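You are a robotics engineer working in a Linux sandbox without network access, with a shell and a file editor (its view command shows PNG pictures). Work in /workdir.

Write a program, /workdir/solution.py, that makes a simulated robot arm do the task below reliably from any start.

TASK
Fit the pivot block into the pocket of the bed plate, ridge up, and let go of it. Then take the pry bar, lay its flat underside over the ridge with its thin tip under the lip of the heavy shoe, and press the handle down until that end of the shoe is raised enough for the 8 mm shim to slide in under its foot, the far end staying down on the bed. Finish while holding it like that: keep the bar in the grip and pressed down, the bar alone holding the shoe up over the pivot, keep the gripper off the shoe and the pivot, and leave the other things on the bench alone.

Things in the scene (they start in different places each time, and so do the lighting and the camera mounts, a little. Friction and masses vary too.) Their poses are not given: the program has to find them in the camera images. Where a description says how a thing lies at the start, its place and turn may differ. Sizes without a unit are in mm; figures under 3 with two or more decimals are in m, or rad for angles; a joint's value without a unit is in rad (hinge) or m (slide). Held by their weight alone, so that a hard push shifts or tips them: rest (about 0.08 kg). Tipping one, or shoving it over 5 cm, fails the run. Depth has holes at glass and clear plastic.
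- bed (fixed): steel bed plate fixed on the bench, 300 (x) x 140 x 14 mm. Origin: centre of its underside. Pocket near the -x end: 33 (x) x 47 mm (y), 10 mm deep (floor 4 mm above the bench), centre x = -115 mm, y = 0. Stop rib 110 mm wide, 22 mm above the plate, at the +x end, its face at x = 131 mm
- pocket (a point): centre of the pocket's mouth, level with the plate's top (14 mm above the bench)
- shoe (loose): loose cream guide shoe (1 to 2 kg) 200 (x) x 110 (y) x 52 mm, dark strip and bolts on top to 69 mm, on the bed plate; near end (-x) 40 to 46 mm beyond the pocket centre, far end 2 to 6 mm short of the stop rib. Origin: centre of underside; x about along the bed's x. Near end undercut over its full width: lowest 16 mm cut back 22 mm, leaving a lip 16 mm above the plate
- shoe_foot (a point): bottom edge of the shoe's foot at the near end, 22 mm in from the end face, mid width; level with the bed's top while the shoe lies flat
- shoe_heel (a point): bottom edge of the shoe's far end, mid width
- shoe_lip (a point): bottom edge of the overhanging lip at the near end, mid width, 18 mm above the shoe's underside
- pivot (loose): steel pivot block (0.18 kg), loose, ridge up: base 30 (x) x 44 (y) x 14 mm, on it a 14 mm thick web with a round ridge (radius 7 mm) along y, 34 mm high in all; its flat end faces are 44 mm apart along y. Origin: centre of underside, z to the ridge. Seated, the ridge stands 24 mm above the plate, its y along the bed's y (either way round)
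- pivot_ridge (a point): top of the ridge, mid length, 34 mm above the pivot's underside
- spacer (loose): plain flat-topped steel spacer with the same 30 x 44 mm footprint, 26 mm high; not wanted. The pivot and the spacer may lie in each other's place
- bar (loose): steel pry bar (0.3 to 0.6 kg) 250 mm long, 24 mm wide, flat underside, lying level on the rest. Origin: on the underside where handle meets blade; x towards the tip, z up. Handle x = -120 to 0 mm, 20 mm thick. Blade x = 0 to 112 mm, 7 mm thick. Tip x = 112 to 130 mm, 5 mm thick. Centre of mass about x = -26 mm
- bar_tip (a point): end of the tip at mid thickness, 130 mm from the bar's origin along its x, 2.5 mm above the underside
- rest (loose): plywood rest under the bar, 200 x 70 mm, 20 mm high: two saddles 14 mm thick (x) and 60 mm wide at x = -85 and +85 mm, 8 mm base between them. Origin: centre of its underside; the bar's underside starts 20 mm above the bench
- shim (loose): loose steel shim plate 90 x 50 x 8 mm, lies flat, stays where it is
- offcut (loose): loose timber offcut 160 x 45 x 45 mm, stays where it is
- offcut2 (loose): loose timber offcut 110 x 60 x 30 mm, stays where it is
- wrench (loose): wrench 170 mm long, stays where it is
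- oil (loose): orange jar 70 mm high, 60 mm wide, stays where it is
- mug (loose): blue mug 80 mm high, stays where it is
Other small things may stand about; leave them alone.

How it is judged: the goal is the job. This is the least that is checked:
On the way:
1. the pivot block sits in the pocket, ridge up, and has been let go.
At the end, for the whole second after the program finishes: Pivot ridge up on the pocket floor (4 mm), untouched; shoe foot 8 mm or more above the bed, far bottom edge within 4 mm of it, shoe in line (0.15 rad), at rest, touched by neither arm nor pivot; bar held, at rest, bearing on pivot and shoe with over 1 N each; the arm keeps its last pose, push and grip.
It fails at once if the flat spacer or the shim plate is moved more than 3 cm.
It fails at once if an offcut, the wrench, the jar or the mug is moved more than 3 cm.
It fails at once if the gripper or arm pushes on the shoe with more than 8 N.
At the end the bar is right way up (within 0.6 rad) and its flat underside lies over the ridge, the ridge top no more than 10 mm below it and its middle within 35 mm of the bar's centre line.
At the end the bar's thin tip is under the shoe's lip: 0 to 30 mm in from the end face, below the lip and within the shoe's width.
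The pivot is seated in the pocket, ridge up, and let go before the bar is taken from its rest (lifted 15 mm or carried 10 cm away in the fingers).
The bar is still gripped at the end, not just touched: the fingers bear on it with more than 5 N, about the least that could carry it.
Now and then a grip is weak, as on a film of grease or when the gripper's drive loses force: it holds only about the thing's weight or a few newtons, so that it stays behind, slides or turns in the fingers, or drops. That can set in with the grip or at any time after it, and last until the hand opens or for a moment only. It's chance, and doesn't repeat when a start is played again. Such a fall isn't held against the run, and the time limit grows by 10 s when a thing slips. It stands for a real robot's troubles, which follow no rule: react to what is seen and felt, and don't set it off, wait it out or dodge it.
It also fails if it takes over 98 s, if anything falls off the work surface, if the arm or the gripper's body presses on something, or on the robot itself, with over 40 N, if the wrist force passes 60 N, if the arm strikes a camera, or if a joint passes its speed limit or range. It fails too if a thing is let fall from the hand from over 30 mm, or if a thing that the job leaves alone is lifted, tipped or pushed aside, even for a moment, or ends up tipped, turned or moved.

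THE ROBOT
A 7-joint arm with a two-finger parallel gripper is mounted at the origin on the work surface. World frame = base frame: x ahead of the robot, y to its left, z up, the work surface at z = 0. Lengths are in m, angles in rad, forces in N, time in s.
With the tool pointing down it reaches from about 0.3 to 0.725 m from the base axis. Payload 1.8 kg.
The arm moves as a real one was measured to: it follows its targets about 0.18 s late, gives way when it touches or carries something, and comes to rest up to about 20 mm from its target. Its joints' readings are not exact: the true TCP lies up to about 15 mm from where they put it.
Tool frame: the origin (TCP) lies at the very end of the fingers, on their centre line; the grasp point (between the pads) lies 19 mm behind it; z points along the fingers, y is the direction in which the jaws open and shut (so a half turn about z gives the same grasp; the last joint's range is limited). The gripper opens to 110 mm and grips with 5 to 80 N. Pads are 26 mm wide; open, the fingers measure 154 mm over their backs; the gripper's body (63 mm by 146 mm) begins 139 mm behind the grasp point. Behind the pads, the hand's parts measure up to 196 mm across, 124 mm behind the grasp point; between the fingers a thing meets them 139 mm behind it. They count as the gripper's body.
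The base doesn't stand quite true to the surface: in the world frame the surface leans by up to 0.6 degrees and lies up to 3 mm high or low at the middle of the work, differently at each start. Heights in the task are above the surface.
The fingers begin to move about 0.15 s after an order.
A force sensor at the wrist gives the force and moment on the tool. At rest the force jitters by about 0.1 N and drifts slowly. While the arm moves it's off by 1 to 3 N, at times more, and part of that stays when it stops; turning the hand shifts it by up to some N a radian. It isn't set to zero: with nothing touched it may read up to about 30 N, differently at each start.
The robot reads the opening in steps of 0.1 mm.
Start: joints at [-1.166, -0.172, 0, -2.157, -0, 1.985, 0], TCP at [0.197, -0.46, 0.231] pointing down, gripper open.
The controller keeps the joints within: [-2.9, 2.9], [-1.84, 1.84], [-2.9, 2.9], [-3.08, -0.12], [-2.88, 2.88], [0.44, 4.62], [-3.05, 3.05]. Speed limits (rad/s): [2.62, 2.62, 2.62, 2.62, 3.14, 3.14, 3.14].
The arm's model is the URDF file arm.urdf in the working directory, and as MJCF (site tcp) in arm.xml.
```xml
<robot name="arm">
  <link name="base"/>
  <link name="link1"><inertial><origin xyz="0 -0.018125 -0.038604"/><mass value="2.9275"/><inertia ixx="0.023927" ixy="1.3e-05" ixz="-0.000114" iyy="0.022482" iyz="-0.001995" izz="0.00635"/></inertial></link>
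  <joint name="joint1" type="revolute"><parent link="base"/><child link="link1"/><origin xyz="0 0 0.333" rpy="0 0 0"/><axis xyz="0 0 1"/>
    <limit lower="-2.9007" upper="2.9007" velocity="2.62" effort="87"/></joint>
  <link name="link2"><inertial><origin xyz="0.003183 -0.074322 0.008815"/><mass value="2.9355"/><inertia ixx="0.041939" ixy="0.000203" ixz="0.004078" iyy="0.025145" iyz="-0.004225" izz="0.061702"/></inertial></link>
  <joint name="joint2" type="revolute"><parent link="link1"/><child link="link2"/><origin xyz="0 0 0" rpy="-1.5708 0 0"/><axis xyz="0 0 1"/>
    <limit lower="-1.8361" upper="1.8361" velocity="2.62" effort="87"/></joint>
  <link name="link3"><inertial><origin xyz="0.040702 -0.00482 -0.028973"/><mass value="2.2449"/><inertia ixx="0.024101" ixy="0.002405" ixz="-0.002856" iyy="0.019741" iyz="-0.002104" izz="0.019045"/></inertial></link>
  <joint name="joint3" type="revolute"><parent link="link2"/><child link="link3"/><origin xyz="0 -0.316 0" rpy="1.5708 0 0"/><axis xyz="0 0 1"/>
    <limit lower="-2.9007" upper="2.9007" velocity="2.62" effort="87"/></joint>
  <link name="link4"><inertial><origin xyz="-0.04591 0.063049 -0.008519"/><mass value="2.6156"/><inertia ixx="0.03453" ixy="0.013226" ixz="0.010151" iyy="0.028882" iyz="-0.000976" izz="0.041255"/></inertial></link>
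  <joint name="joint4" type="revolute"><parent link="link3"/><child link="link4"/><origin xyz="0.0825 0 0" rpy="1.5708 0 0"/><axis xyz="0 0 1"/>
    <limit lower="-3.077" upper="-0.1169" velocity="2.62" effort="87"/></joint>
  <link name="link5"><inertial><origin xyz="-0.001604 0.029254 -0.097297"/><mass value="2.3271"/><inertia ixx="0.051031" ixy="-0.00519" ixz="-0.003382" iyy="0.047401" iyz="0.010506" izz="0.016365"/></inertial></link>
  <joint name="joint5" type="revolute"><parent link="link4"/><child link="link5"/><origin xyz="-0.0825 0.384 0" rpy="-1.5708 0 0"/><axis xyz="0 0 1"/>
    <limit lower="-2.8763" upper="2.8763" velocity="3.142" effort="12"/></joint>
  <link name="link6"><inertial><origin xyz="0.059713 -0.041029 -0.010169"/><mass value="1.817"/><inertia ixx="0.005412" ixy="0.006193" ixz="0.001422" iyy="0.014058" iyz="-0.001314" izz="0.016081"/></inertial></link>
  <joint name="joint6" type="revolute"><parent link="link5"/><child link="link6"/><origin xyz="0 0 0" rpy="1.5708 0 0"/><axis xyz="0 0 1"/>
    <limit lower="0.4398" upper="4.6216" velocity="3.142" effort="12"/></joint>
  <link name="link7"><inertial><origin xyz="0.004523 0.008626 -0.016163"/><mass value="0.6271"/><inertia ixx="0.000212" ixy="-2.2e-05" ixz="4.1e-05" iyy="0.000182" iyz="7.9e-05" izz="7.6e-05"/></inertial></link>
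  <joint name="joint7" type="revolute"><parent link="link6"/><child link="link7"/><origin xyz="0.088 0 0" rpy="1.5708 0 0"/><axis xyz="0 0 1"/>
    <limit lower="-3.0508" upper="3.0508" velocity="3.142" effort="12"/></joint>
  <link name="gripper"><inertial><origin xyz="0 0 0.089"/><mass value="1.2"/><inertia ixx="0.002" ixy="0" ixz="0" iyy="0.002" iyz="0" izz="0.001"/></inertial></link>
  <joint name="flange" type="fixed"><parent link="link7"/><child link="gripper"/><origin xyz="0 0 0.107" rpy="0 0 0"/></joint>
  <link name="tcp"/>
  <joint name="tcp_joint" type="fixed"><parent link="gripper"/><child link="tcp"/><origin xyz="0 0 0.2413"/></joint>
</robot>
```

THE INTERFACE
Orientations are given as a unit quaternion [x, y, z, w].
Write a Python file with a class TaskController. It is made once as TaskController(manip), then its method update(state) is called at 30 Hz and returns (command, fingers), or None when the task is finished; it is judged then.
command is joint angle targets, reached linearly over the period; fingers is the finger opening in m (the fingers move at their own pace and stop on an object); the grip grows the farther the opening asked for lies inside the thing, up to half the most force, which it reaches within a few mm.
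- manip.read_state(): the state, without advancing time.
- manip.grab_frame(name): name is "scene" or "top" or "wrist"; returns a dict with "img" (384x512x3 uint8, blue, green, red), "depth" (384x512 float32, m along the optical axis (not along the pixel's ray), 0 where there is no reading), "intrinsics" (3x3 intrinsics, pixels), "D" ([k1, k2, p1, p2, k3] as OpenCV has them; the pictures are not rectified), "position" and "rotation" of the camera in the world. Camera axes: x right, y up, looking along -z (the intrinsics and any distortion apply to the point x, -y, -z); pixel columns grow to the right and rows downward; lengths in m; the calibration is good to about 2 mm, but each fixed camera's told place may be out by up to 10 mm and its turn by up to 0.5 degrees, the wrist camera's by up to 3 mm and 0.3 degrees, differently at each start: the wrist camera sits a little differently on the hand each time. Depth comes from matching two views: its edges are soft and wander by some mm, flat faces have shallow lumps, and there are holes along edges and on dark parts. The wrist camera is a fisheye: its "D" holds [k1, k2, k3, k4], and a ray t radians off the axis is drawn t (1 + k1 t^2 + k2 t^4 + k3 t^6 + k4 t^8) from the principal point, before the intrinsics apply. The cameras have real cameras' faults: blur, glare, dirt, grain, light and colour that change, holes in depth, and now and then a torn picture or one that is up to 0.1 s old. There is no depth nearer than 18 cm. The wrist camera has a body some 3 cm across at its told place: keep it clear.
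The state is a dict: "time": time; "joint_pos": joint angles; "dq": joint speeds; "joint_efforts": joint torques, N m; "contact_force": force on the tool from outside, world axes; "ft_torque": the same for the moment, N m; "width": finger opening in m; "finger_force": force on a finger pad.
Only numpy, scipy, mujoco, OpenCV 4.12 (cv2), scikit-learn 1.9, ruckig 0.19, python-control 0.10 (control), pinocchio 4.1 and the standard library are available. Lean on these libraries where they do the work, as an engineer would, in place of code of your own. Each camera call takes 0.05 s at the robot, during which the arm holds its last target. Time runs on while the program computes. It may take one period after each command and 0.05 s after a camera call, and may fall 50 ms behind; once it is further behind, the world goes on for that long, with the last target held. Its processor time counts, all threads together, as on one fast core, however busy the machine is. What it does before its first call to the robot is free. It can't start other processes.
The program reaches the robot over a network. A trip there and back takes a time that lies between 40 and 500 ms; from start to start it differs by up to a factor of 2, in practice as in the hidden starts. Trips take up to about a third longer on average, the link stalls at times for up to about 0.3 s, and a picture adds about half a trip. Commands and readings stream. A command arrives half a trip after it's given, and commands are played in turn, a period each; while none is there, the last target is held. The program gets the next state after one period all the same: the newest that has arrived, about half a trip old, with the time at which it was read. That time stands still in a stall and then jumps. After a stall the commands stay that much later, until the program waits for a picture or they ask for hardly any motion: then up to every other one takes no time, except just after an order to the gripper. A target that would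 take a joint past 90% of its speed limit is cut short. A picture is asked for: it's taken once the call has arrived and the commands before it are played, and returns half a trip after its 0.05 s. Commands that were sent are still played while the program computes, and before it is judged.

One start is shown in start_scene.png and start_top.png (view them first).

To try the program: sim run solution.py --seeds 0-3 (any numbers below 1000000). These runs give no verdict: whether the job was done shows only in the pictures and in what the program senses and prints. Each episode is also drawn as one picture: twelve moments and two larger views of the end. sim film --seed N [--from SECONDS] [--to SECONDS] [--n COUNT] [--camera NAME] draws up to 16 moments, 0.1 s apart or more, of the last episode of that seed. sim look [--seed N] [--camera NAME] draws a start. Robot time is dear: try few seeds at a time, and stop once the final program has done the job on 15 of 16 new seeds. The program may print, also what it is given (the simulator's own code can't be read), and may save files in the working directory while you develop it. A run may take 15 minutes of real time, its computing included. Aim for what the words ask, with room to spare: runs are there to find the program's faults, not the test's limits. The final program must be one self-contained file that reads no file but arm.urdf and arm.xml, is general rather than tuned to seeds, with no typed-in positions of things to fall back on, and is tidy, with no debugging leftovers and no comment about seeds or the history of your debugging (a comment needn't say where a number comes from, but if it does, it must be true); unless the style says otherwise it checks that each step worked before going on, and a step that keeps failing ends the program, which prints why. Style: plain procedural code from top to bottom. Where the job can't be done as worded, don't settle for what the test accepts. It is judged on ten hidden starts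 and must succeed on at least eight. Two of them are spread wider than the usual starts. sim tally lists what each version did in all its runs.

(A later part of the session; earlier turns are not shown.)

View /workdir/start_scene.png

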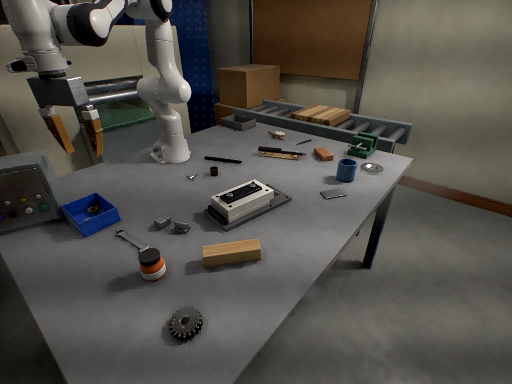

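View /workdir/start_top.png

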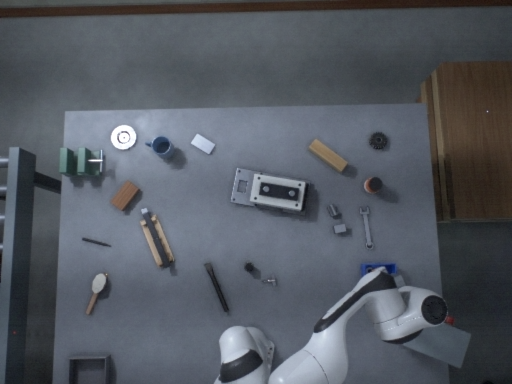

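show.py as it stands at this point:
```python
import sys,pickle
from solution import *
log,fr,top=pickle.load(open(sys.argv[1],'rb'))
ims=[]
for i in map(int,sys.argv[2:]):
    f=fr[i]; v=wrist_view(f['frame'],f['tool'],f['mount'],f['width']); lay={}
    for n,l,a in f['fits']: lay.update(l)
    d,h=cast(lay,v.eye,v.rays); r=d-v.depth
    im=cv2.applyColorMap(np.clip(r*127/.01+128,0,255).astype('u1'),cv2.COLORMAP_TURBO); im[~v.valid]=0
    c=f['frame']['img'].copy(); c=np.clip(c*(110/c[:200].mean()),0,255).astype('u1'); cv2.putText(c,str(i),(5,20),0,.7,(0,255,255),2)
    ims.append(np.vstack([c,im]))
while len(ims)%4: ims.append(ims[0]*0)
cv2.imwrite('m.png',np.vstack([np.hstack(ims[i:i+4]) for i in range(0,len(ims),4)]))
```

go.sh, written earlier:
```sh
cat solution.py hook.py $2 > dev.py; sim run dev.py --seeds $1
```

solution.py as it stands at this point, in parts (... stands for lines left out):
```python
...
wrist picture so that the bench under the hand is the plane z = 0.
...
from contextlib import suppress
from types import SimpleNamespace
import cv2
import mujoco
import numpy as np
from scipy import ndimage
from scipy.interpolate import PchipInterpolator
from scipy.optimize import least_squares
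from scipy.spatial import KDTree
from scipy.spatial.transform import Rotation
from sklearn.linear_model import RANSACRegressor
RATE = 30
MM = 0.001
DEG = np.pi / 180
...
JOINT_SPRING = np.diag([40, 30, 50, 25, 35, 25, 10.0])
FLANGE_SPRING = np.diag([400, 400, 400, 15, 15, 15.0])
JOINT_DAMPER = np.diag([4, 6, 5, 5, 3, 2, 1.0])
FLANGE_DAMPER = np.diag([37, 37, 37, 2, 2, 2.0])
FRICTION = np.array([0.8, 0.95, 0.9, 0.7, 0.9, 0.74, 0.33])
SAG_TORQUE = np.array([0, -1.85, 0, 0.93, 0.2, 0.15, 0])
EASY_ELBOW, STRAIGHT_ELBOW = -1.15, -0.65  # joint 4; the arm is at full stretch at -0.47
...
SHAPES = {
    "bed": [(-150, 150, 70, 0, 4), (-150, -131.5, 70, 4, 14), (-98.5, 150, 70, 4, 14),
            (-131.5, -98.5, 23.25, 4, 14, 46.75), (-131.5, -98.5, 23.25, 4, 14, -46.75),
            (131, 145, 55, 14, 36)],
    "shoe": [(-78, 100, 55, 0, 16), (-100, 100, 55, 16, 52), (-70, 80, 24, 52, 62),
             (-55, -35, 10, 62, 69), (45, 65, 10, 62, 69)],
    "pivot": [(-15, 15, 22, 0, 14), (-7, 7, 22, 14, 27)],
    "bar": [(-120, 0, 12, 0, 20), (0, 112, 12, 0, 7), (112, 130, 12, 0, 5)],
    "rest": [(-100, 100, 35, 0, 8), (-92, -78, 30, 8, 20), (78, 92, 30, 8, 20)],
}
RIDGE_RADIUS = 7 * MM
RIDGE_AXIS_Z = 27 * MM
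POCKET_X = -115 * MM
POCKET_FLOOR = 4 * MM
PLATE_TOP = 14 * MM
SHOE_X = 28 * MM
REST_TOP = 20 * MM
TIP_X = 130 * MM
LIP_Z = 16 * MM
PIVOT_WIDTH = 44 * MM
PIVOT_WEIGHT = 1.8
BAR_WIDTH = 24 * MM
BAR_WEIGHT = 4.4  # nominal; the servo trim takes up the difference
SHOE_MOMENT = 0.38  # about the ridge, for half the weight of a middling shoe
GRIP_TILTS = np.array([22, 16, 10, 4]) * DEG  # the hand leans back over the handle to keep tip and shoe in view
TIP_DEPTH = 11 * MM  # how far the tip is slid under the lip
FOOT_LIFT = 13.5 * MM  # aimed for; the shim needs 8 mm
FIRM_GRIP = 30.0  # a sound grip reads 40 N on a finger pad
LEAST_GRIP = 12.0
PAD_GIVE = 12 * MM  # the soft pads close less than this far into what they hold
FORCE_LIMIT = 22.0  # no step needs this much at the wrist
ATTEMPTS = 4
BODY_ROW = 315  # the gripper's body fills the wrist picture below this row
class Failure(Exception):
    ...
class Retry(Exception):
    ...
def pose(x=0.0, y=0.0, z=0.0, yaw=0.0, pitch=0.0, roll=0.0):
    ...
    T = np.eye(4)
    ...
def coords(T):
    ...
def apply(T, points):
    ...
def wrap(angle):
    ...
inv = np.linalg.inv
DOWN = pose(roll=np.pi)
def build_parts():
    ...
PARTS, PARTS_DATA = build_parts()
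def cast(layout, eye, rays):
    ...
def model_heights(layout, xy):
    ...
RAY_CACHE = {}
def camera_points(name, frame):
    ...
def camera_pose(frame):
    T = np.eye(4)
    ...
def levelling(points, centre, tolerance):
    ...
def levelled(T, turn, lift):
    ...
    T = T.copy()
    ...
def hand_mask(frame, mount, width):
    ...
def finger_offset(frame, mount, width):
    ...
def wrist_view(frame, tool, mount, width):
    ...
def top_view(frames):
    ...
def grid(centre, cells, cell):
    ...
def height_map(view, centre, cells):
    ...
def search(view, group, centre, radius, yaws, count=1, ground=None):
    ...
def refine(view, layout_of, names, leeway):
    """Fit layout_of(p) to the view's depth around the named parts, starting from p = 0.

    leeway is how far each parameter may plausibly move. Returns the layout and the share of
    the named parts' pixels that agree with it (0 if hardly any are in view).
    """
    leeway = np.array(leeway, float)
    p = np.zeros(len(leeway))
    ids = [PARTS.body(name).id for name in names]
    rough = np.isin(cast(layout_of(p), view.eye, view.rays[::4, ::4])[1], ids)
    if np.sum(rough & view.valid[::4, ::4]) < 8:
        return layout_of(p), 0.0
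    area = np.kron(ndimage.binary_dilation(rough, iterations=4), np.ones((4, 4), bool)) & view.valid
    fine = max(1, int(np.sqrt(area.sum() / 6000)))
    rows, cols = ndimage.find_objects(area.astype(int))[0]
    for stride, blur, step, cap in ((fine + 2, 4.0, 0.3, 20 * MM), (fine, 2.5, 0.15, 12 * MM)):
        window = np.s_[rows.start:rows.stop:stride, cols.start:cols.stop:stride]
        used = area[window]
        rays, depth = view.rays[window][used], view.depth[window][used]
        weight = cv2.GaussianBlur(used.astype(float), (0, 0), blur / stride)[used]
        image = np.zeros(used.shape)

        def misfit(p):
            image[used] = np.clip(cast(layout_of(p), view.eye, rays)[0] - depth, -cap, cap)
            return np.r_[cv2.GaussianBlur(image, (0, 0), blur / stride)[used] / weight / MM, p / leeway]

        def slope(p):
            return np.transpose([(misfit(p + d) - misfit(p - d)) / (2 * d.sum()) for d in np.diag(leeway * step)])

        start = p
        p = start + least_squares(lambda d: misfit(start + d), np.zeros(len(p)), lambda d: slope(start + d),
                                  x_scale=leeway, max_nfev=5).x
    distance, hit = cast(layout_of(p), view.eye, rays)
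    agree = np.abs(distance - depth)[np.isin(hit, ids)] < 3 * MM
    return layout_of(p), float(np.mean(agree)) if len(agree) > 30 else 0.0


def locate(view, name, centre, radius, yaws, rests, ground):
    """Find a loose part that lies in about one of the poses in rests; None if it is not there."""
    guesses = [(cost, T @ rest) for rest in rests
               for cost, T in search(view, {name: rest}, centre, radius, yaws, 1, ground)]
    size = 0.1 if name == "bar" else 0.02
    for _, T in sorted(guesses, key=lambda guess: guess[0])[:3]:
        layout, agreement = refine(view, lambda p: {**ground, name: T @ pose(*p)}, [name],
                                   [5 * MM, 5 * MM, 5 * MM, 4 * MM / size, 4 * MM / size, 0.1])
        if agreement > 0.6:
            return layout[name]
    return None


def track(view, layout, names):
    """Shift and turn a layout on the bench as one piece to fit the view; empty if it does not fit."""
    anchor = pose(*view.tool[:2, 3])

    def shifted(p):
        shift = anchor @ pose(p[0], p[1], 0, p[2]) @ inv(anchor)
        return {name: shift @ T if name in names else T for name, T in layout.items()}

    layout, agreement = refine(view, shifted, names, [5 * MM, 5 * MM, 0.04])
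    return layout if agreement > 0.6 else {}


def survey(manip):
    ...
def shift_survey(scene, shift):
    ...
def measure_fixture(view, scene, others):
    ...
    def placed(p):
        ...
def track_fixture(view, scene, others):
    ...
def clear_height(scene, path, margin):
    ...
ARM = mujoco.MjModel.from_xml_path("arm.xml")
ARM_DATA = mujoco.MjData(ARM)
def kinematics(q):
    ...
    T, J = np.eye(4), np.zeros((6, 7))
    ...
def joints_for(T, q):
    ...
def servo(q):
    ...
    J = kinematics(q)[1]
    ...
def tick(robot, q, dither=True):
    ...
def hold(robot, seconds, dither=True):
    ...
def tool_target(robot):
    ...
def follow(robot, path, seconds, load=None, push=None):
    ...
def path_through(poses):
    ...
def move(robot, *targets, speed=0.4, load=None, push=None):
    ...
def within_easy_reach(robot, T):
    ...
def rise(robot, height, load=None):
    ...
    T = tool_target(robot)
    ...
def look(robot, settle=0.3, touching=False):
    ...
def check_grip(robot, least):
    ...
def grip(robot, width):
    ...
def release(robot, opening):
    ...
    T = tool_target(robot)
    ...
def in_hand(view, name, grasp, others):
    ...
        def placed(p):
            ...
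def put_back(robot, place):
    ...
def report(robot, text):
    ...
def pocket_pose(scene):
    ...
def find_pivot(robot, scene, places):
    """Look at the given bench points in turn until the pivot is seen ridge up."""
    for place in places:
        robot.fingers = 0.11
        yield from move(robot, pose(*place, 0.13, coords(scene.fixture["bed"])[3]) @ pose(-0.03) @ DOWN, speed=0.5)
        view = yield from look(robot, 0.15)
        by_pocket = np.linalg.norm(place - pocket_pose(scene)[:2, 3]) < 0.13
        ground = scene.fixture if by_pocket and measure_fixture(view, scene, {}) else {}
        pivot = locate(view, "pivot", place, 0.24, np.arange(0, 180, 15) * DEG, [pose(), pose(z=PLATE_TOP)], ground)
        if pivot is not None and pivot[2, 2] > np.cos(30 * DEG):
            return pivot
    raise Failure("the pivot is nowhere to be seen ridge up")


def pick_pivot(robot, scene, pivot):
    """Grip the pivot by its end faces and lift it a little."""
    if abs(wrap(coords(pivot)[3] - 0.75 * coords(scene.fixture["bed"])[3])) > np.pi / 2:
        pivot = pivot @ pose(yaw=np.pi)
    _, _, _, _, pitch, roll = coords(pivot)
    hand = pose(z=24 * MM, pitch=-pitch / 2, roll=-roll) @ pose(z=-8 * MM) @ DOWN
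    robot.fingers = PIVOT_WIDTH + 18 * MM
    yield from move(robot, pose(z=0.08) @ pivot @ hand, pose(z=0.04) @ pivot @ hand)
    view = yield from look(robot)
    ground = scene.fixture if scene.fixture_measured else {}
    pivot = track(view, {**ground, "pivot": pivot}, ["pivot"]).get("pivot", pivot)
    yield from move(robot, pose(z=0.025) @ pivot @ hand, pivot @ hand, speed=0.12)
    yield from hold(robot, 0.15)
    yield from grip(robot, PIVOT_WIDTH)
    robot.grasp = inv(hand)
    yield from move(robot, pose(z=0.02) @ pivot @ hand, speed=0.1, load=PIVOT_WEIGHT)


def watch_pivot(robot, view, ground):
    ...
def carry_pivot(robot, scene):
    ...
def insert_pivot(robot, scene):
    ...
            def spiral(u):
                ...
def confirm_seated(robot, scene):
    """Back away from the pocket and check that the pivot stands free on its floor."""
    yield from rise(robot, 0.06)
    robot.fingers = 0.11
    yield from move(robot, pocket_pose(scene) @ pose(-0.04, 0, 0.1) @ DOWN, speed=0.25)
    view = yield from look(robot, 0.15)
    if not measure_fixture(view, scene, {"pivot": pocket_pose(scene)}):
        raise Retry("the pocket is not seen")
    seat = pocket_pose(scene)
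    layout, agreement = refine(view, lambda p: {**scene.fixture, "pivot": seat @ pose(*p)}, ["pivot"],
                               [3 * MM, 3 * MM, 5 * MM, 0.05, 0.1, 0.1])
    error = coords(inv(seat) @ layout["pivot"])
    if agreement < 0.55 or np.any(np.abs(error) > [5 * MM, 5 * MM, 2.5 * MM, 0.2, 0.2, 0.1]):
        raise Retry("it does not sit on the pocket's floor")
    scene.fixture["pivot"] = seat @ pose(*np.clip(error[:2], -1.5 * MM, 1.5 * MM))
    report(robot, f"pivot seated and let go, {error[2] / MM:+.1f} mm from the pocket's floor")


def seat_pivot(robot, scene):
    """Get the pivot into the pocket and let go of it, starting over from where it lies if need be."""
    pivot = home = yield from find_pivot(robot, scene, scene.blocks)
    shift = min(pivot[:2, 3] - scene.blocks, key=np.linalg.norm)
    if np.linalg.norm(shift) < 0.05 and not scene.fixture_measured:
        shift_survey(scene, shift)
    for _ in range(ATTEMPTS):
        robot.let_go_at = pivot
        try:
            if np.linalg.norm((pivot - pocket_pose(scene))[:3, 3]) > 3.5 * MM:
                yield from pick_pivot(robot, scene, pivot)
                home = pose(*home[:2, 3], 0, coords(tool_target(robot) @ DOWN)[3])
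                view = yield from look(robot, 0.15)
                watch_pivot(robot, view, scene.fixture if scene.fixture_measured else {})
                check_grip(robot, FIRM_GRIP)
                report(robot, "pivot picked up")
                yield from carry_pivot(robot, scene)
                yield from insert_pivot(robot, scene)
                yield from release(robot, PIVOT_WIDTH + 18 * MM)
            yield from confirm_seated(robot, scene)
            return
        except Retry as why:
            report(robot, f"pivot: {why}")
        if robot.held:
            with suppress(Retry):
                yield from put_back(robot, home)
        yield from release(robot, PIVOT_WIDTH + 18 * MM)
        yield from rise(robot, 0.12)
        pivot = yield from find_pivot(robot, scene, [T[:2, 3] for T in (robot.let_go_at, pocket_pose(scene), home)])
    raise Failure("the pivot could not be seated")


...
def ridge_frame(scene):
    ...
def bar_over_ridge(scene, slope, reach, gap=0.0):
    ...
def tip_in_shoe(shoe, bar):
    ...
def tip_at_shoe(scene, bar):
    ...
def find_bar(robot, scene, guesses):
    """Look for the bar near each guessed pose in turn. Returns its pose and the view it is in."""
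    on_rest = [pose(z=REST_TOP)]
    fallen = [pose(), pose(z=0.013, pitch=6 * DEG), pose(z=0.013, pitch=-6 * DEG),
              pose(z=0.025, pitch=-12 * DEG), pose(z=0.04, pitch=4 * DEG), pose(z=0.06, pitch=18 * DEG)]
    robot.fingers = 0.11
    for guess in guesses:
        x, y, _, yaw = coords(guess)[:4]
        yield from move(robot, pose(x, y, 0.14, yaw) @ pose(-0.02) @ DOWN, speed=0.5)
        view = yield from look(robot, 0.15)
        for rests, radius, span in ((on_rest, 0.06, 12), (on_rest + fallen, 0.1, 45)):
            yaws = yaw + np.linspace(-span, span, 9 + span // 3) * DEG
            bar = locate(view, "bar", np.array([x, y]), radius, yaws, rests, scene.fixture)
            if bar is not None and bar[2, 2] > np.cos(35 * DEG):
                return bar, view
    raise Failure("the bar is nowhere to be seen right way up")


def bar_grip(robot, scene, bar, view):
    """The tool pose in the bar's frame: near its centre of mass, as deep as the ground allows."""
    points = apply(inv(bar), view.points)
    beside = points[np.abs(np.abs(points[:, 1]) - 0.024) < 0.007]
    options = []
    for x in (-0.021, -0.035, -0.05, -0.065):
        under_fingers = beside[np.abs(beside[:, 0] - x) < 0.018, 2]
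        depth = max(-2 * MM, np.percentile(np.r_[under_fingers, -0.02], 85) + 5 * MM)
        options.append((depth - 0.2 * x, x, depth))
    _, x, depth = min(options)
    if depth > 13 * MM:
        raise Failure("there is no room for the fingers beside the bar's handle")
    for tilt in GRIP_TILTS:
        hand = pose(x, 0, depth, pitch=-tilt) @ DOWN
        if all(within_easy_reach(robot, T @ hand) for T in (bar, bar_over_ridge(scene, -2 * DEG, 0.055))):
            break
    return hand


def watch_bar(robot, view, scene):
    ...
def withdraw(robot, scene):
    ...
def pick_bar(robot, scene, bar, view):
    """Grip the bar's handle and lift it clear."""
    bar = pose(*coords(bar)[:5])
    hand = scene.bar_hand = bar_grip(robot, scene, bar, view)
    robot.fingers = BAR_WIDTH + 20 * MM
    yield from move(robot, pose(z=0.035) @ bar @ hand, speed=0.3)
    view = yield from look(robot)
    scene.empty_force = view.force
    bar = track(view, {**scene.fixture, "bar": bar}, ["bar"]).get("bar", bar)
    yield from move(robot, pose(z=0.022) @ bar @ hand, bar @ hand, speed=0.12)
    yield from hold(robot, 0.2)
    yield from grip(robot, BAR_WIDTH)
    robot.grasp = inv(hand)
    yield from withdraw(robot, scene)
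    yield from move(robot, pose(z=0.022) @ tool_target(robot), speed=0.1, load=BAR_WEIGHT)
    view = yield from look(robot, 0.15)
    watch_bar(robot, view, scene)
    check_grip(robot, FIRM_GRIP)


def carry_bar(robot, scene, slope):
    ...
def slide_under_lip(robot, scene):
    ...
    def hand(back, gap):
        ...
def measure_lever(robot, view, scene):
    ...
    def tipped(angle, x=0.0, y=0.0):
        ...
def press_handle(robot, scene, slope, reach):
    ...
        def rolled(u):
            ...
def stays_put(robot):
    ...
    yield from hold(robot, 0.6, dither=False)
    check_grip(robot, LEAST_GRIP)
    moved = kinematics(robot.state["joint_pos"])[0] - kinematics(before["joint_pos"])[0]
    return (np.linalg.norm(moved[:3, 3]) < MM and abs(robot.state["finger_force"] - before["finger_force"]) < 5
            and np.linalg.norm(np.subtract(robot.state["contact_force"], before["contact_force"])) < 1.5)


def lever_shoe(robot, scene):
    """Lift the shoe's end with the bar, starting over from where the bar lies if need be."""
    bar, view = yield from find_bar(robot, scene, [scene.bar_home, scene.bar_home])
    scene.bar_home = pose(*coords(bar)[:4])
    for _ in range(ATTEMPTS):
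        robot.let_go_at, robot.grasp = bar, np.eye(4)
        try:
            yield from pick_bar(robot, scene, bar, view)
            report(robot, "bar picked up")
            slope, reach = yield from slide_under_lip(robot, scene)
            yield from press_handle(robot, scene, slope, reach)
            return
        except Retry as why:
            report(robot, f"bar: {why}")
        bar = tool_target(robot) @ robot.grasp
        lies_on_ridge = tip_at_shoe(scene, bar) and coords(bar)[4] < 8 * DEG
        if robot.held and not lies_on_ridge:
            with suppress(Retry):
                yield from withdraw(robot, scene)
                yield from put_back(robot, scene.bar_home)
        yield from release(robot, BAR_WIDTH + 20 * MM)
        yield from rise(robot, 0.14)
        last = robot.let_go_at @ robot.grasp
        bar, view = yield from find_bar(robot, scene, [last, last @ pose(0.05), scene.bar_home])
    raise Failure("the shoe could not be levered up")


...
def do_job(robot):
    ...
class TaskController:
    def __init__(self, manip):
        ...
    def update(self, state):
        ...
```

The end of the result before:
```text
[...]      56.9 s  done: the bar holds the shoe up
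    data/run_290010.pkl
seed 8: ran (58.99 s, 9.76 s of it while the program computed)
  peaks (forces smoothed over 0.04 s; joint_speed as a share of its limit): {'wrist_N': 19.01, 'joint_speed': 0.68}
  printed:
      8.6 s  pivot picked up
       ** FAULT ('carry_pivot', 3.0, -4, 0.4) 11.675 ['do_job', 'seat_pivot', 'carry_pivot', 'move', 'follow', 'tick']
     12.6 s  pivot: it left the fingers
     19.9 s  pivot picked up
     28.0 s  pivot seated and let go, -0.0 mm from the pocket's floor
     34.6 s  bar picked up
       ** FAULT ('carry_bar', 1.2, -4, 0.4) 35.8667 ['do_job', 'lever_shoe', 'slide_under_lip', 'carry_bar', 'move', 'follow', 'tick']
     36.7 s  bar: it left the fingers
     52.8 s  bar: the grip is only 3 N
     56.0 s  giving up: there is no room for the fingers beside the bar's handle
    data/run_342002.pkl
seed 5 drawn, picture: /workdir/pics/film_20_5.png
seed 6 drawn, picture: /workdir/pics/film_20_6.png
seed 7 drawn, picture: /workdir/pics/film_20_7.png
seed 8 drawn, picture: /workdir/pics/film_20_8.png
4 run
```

```bash
cd /workdir; sed -n '/^seed 8: ran/,$p' o.txt | sed -n '/carry_bar/,$p'; sed -n '/^seed 6: ran/,/pivot seated/p' o.txt | sed -n '/FAULT/,$p'; python - <<'E'
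import pickle
print(len(pickle.load(open('data/run_342002.pkl','rb'))[1]))
E
```

```text
       ** FAULT ('carry_bar', 1.2, -4, 0.4) 35.8667 ['do_job', 'lever_shoe', 'slide_under_lip', 'carry_bar', 'move', 'follow', 'tick']
     36.7 s  bar: it left the fingers
          look 13 t=38.5 referr [-1.   0.  -0.8] F [-0.1  0.4  6.2] ff 0 w 110.0
             fit ['bar'] 0.26 [  5.5  -4.7 -12.9] [  1.3   3.1 -38.5]
             fit ['bar'] 0.26 [ 6.4 -4.2 -5.9] [  1.3  -2.8 -34.2]
             fit ['bar'] 0.26 [  6.1  -5.1 -12.4] [  1.4   2.9 -42.1]
             fit ['bar'] 0.26 [15.7 -3.  -9.1] [  1.1   9.4 -26.3]
          look 14 t=41.5 referr [ 1.1 -1.6 -0.4] F [-0.2  0.5  6. ] ff 0 w 110.0
             fit ['bar'] 0.28 [-17.4  -0.8 -15.3] [  2.1   4.4 -14.8]
             fit ['bar'] 0.29 [-6.1 -6.5 -2.6] [  1.   -3.7 -51.9]
             fit ['bar'] 0.27 [  4.2  -5.4 -10.7] [  1.1   3.  -46.2]
             fit ['bar'] 0.27 [-0.6 -6.3 -2.9] [  1.1   8.5 -48.7]
          look 15 t=45.3 referr [-0.1 -0.4  0.7] F [ 0.6 -0.1  6.4] ff 0 w 110.0
             fit ['bar'] 0.13 [  1.7   2.8 -24.1] [-1.9 -1.3  9. ]
             fit ['bar'] 0.23 [ 20.7  -1.5 -31.2] [ 9.8 -5.6 35.8]
             fit ['bar'] 1.00 [  0.8   2.6 -19.9] [ 0.2 -6.   0.5]
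          look 16 t=49.1 referr [ 0.  -0.5  0.6] F [0.  0.6 6.6] ff 0 w 44.0
             fit ['bar'] 0.49 [-33.4   2.6  -0. ] [ 2.5  0.  -0. ]
     52.8 s  bar: the grip is only 3 N
          look 17 t=56.0 referr [ 0.7  0.8 -0.7] F [0.2 0.6 6.4] ff 0 w 110.0
             fit ['bar'] 0.45 [  4.2  -7.8 -30.6] [  1.1 -10.2   3.2]
             fit ['bar'] 0.00 [ -0.4  -3.5 -13.4] [-0.5  2.  -2.6]
             fit ['bar'] 1.00 [-7.4 -0.8 -7.3] [-0.9 -0.2 -0.5]
     56.0 s  giving up: there is no room for the fingers beside the bar's handle
    data/run_342002.pkl
seed 5 drawn, picture: /workdir/pics/film_20_5.png
seed 6 drawn, picture: /workdir/pics/film_20_6.png
seed 7 drawn, picture: /workdir/pics/film_20_7.png
seed 8 drawn, picture: /workdir/pics/film_20_8.png
4 run
       ** FAULT ('insert_pivot', 3.0, -4, 0.4) 16.3 ['do_job', 'seat_pivot', 'insert_pivot', 'move', 'follow', 'tick']
          look 6 t=17.6 referr [-0.5 -0.8  3.3] F [-3.9  9.6  1.9] ff 40 w 41.4
     17.6 s  the pivot is caught on the rim; feeling for the pocket
          look 7 t=22.4 referr [-1.3 -1.4  3.4] F [-4.1  9.7  3.5] ff 40 w 41.4
             fit ['pivot'] 0.98 [ 4.3 -0.   2.4] [ -0.2 -23.8   0. ]
          look 8 t=25.5 referr [ 0.2 -0.   0.9] F [-3.7 10.  -0.3] ff 40 w 41.4
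             fit ['pivot'] 0.86 [-2.8 -0.   0.9] [0.1 7.3 0. ]
             fit ['bed', 'shoe'] 0.59 [ 3.6 -3.5  0. ] [-0.4  0.   0. ]
          look 9 t=27.1 referr [-1.4 -0.6  0.5] F [-3.7 10.  -0.4] ff 40 w 41.4
             fit ['pivot'] 0.97 [ 1.9  0.  -0.5] [-0.  -3.9  0. ]
     27.1 s  pivot: it has shifted too far in the fingers
          look 10 t=35.6 referr [ 0.9  0.9 -0.2] F [-3.6 10.2  0.9] ff 0 w 110.0
             fit ['pivot'] 0.80 [-0.9 -0.8 -0.2] [ 5.3 -0.4  1.1]
          look 11 t=37.9 referr [-0.6  0.3  0.5] F [-3.7  9.8  1.2] ff 0 w 62.0
             fit ['pivot'] 0.87 [-0.7  0.5  0. ] [-0.1  0.   0. ]
          look 12 t=40.3 referr [0.8 0.5 0. ] F [-4.2  9.6 -0.7] ff 40 w 41.3
             fit ['pivot'] 0.88 [ 0.1 -0.   0.2] [-0. -0.  0.]
     40.3 s  pivot picked up
          look 13 t=45.2 referr [-1.4 -0.  -0.2] F [-3.8 10.1 -0.5] ff 40 w 41.3
             fit ['bed', 'shoe'] 0.94 [-2.7 -1.9  0. ] [0. 0. 0.]
             fit ['pivot'] 0.88 [-0.3 -0.   0.4] [0.  0.9 0. ]
          look 14 t=47.0 referr [ 2.8 -1.5 -1.6] F [-3.8  9.9 -0.9] ff 40 w 41.3
             fit ['pivot'] 0.90 [ 0.1  0.  -0.1] [-0.1 -0.4  0. ]
             fit ['bed', 'shoe'] 0.91 [-0.2 -0.4  0. ] [-0.1  0.   0. ]
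          look 15 t=48.4 referr [ 0.  -0.2  0. ] F [-3.6  9.9 -0.6] ff 40 w 41.3
             fit ['pivot'] 0.90 [ 0.1  0.  -0.1] [-0. -0.  0.]
             fit ['bed', 'shoe'] 0.92 [ 0.1 -0.2  0. ] [-0.1  0.   0. ]
          look 16 t=50.3 referr [-1.3 -0.4  0.5] F [-3.8 10.   0.4] ff 40 w 41.3
             fit ['pivot'] 0.91 [-0.2 -0.   0.1] [-0.  0.  0.]
          look 17 t=52.3 referr [-1.8  0.6  1.8] F [-3.8 10.   0.9] ff 0 w 110.0
             fit ['bed', 'shoe'] 0.92 [-0.5 -1.3  0. ] [0.3 0.  0. ]
             fit ['pivot'] 0.78 [ 0.  -0.4 -0. ] [-0.1 -0.3 -0.2]
     52.3 s  pivot seated and let go, -0.0 mm from the pocket's floor
18
```

```bash
cd /workdir; python show.py data/run_342002.pkl 13 15 16 17
```

View /workdir/m.png

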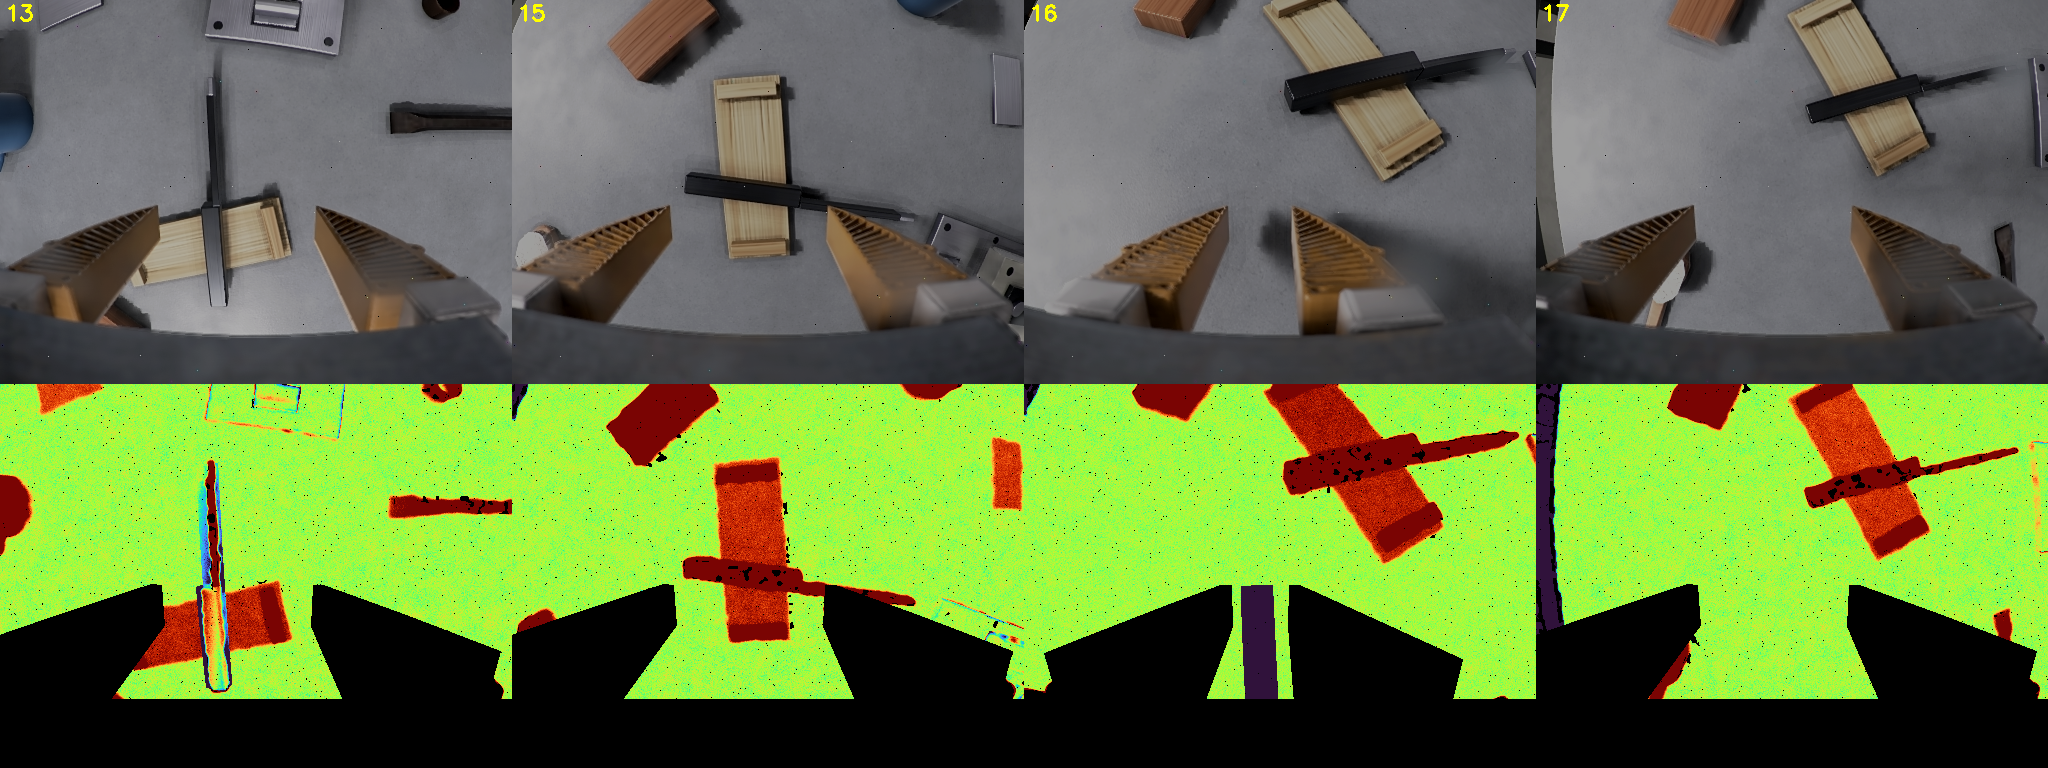

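```bash
cd /workdir; python - <<'E'
exec(open('ed.py').read())
rep('''    agree = np.abs(distance - depth)[np.isin(hit, ids)] < 3 * MM
''','''    above_bench = view.eye[2] + rays[:, 2] * depth > 2 * MM
    agree = ((np.abs(distance - depth) < 3 * MM) & above_bench)[np.isin(hit, ids)]
''')
between('def locate(','def track(','''def refit(view, name, T, ground):
    """Fit a loose part's whole pose, starting from T; None if it is not there."""
    turn = 0.04 if name == "bar" else 0.15
    layout, agreement = refine(view, lambda p: {**ground, name: T @ pose(*p)}, [name],
                               [5 * MM, 5 * MM, 5 * MM, turn, turn, 0.12])
    return layout[name] if agreement > 0.6 and layout[name][2, 3] > -4 * MM else None


def locate(view, name, centre, radius, yaws, rests, ground):
    """Find a loose part that lies in about one of the poses in rests; None if it is not there."""
    guesses = [(cost, T @ rest) for rest in rests
               for cost, T in search(view, {name: rest}, centre, radius, yaws, 1, ground)]
    for _, guess in sorted(guesses, key=lambda guess: guess[0])[:4]:
        T = refit(view, name, guess, ground)
        if T is not None:
            return T
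    return None


''')
rep('''        if pivot is not None and pivot[2, 2] > np.cos(30 * DEG):
            return pivot
''','''        if pivot is not None and pivot[2, 2] > np.cos(35 * DEG):
            facing = abs(wrap(coords(pivot)[3] - 0.75 * coords(scene.fixture["bed"])[3])) < np.pi / 2
            return pivot if facing else pivot @ pose(yaw=np.pi)
''')
between('def pick_pivot','    yield from hold(robot, 0.15)\n    yield from grip(robot, PIVOT','''def pivot_grip(pivot):
    """The tool pose in the pivot's frame. If the pivot lies tilted, the hand leans half as far."""
    pitch, roll = coords(pivot)[4:]
    return pose(z=24 * MM, pitch=-pitch / 2, roll=-roll) @ pose(z=-8 * MM) @ DOWN


def pick_pivot(robot, scene, pivot):
    """Grip the pivot by its end faces and lift it a little."""
    robot.fingers = PIVOT_WIDTH + 18 * MM
    yield from move(robot, *(pose(z=height) @ pivot @ pivot_grip(pivot) for height in (0.08, 0.04)))
    view = yield from look(robot)
    pivot = refit(view, "pivot", pivot, scene.fixture if scene.fixture_measured else {})
    if pivot is None:
        raise Retry("it is not where it was seen")
    hand = pivot_grip(pivot)
    yield from move(robot, pose(z=0.025) @ pivot @ hand, pivot @ hand, speed=0.12)
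''')
rep('''                home = pose(*home[:2, 3], 0, coords(tool_target(robot) @ DOWN)[3])
''','')
between('''    layout, agreement = refine(view, lambda p: {**scene.fixture, "pivot": seat @ pose(*p)}''','''    scene.fixture["pivot"] = seat''','''    pivot = refit(view, "pivot", seat, scene.fixture)
    if pivot is None:
        raise Retry("it is not seen in the pocket")
    error = coords(inv(seat) @ pivot)
    if np.any(np.abs(error) > [5 * MM, 5 * MM, 2.5 * MM, 0.2, 0.2, 0.1]):
        raise Retry("it does not sit on the pocket's floor")
''')
rep('''pose(z=0.04, pitch=4 * DEG), pose(z=0.06, pitch=18 * DEG)]
''','''pose(z=0.04, pitch=4 * DEG), pose(z=0.06, pitch=18 * DEG),
              pose(z=0.018, roll=np.pi / 2), pose(z=0.018, roll=-np.pi / 2)]
''')
rep("(on_rest + fallen, 0.1, 45)","(on_rest + fallen, 0.08, 42)")
rep("np.linspace(-span, span, 9 + span // 3) * DEG","np.arange(-span, span + 1, 4) * DEG")
rep('''            if bar is not None and bar[2, 2] > np.cos(35 * DEG):
                return bar, view
    raise Failure("the bar is nowhere to be seen right way up")
''','''            if bar is not None:
                return bar, view
    raise Failure("the bar is nowhere to be seen")


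def roll_upright(robot, scene, bar):
    """Tip a bar that lies on its side past its balance, so that it settles on its underside."""
    side = np.sign(bar[2, 1])
    edge = pose(*coords(bar)[:5]) @ pose(z=-BAR_WIDTH / 2)
    if clear_height(scene, apply(edge, [-0.026, side * 0.17, 0])[:2], 0.07) > 0.075:
        raise Failure("the bar lies on its side with no room to turn it over")
    hand = pose(-0.026, -side * 0.01, 0.011) @ DOWN
    robot.fingers = 0.042
    yield from move(robot, pose(z=0.04) @ edge @ hand, speed=0.3)
    yield from look(robot)
    yield from move(robot, edge @ hand, speed=0.1)
    yield from grip(robot, 0.02)
    yield from move(robot, *(pose(z=6 * MM) @ edge @ pose(roll=-side * turn * DEG) @ hand for turn in (10, 46)),
                    speed=0.25, load=BAR_WEIGHT)
    yield from hold(robot, 0.2)
    yield from release(robot, 0.034)
    yield from move(robot, tool_target(robot) @ pose(z=-0.03), pose(z=0.08) @ edge @ hand, speed=0.25)
''')
rep('''    points = apply(inv(bar), view.points)
''','''    unroll = pose(roll=-coords(bar)[5])
    points = apply(inv(bar @ unroll), view.points)
''')
rep("for T in (bar, bar_over_ridge","for T in (bar @ unroll, bar_over_ridge")
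between('''    bar = pose(*coords(bar)[:5])
    hand = scene.bar_hand''','''    yield from move(robot, pose(z=0.022) @ bar @ hand''','''    hand = scene.bar_hand = bar_grip(robot, scene, bar, view)
    robot.fingers = BAR_WIDTH + 20 * MM
    yield from move(robot, pose(z=0.035) @ unrolled(bar) @ hand, speed=0.3)
    view = yield from look(robot)
    scene.empty_force = view.force
    bar = refit(view, "bar", bar, scene.fixture)
    if bar is None:
        raise Retry("it is not where it was seen")
    bar = unrolled(bar)
''')
rep('''    unroll = pose(roll=-coords(bar)[5])
    points = apply(inv(bar @ unroll), view.points)
''','''    bar = unrolled(bar)
    points = apply(inv(bar), view.points)
''')
rep("for T in (bar @ unroll, bar_over_ridge","for T in (bar, bar_over_ridge")
rep("def bar_grip(",'''def unrolled(bar):
    """The bar's pose once upright jaws have squared it about the middle of its handle."""
    return bar @ pose(z=0.01, roll=-coords(bar)[5]) @ pose(z=-0.01)


def bar_grip(''')
between('def lever_shoe','    raise Failure("the shoe could','''def let_go_of_bar(robot, scene):
    """Leave the bar where it is safe: lying over the ridge if it already does, else on its rest."""
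    if robot.held and robot.grasp is not None:
        bar = tool_target(robot) @ robot.grasp
        if not (tip_at_shoe(scene, bar) and coords(bar)[4] < 8 * DEG):
            with suppress(Retry):
                yield from withdraw(robot, scene)
                yield from put_back(robot, scene.bar_home)
    yield from release(robot, BAR_WIDTH + 20 * MM)
    yield from rise(robot, 0.14)


def lever_shoe(robot, scene):
    """Lift the shoe's end with the bar, starting over from where the bar lies if need be."""
    bar, view = yield from find_bar(robot, scene, [scene.bar_home, scene.bar_home @ pose(0.03)])
    scene.bar_home = unrolled(bar)
    for _ in range(ATTEMPTS + 1):
        robot.grasp = None
        try:
            if abs(coords(bar)[5]) > 50 * DEG:
                report(robot, "the bar lies on its side; turning it over")
                yield from roll_upright(robot, scene, bar)
            else:
                yield from pick_bar(robot, scene, bar, view)
                report(robot, "bar picked up")
                slope, reach = yield from slide_under_lip(robot, scene)
                yield from press_handle(robot, scene, slope, reach)
                return
        except Retry as why:
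            report(robot, f"bar: {why}")
            yield from let_go_of_bar(robot, scene)
        last = bar if robot.grasp is None else robot.let_go_at @ robot.grasp
        bar, view = yield from find_bar(robot, scene, [last, last @ pose(0.05), scene.bar_home])
''')
save()
E
cat > t5.py <<'E'
import sys,pickle,time
from solution import *
log,fr,top=pickle.load(open('data/run_342002.pkl','rb'))
f=fr[13]; v=wrist_view(f['frame'],f['tool'],f['mount'],f['width']); x,y,_,yaw=coords(v.tool@DOWN@pose(.02))[:4]
fallen = [pose(z=.02),pose(), pose(z=0.013, pitch=6 * DEG), pose(z=0.013, pitch=-6 * DEG),pose(z=0.025, pitch=-12 * DEG), pose(z=0.04, pitch=4 * DEG), pose(z=0.06, pitch=18 * DEG),pose(z=0.018, roll=np.pi / 2), pose(z=0.018, roll=-np.pi / 2)]
t=time.time();print(coords(locate(v,'bar',np.array([x,y]),.08,yaw+np.arange(-42,43,4)*DEG,fallen,{})),time.time()-t)
E
OMP_NUM_THREADS=1 python t5.py
cat > faults.txt <<'E'
FAULTS={342002:[("carry_bar",1.2,-4,.4)], 290010:[("carry_bar",1.5,-4,.4)], 314052:[("carry_bar",2.1,-4,.4)], 314043:[("slide_under_lip",6.0,-4,.5)]}
E
sh go.sh 2,4,7,8 fault.py > o.txt; grep -v "fit \[" o.txt | grep -v "look "
```

```text
[ 0.47444187  0.29822368  0.01887098 -1.22009466  0.02927627 -1.71177479] 1.2003602981567383
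seed 2: ran (49.19 s, 4.67 s of it while the program computed)
  peaks (forces smoothed over 0.04 s; joint_speed as a share of its limit): {'wrist_N': 8.11, 'joint_speed': 0.57}
  printed:
      7.9 s  pivot picked up
     19.8 s  pivot seated and let go, +0.2 mm from the pocket's floor
     26.7 s  bar picked up
       ** FAULT ('carry_bar', 2.1, -4, 0.4) 28.9333 ['do_job', 'lever_shoe', 'slide_under_lip', 'carry_bar', 'move', 'follow', 'tick']
     29.7 s  bar: it left the fingers
     36.2 s  bar picked up
     43.1 s  tip 11.5 mm under the lip
     46.8 s  foot 15.5 mm up, tip 18.7 mm in, bar -0.4 mm from the ridge, hand pressing 1.4 N, grip 40 N
     47.8 s  done: the bar holds the shoe up
    data/run_314052.pkl
seed 4: ran (41.33 s, 3.95 s of it while the program computed)
  peaks (forces smoothed over 0.04 s; joint_speed as a share of its limit): {'wrist_N': 6.61, 'joint_speed': 0.59}
  printed:
      7.6 s  pivot picked up
     21.4 s  pivot seated and let go, +0.3 mm from the pocket's floor
     28.2 s  bar picked up
     35.1 s  tip 11.8 mm under the lip
     38.7 s  foot 13.5 mm up, tip 16.1 mm in, bar -0.6 mm from the ridge, hand pressing 2.3 N, grip 40 N
     39.9 s  done: the bar holds the shoe up
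    data/run_314043.pkl
seed 7: ran (50.23 s, 4.71 s of it while the program computed)
  peaks (forces smoothed over 0.04 s; joint_speed as a share of its limit): {'wrist_N': 6.03, 'joint_speed': 0.59}
  printed:
      7.8 s  pivot picked up
     18.7 s  pivot seated and let go, -0.1 mm from the pocket's floor
     25.1 s  bar picked up
       ** FAULT ('carry_bar', 1.5, -4, 0.4) 26.7667 ['do_job', 'lever_shoe', 'slide_under_lip', 'carry_bar', 'move', 'follow', 'tick']
     27.5 s  bar: it left the fingers
     33.6 s  bar picked up
     39.7 s  tip 11.6 mm under the lip
     43.3 s  foot 15.8 mm up, tip 17.1 mm in, bar -0.4 mm from the ridge, hand pressing -0.1 N, grip 40 N
     45.6 s  foot 15.0 mm up, tip 15.4 mm in, bar -0.4 mm from the ridge, hand pressing -0.0 N, grip 40 N
     47.9 s  foot 14.5 mm up, tip 14.7 mm in, bar -0.5 mm from the ridge, hand pressing 0.1 N, grip 40 N
     48.8 s  done: the bar holds the shoe up
    data/run_290010.pkl
seed 8: ran (39.38 s, 4.12 s of it while the program computed)
  peaks (forces smoothed over 0.04 s; joint_speed as a share of its limit): {'wrist_N': 5.59, 'joint_speed': 0.82}
  printed:
      8.6 s  pivot picked up
     21.1 s  pivot seated and let go, +0.2 mm from the pocket's floor
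     28.1 s  bar picked up
       ** FAULT ('carry_bar', 1.2, -4, 0.4) 29.5083 ['do_job', 'lever_shoe', 'slide_under_lip', 'carry_bar', 'move', 'follow', 'tick']
     30.3 s  bar: it left the fingers
     32.2 s  the bar lies on its side; turning it over
     37.9 s  giving up: the hand cannot reach [0.465 0.331 0.034]
    data/run_342002.pkl
seed 2 drawn, picture: /workdir/pics/film_24_2.png
seed 4 drawn, picture: /workdir/pics/film_24_4.png
seed 7 drawn, picture: /workdir/pics/film_24_7.png
seed 8 drawn, picture: /workdir/pics/film_24_8.png
4 run
```

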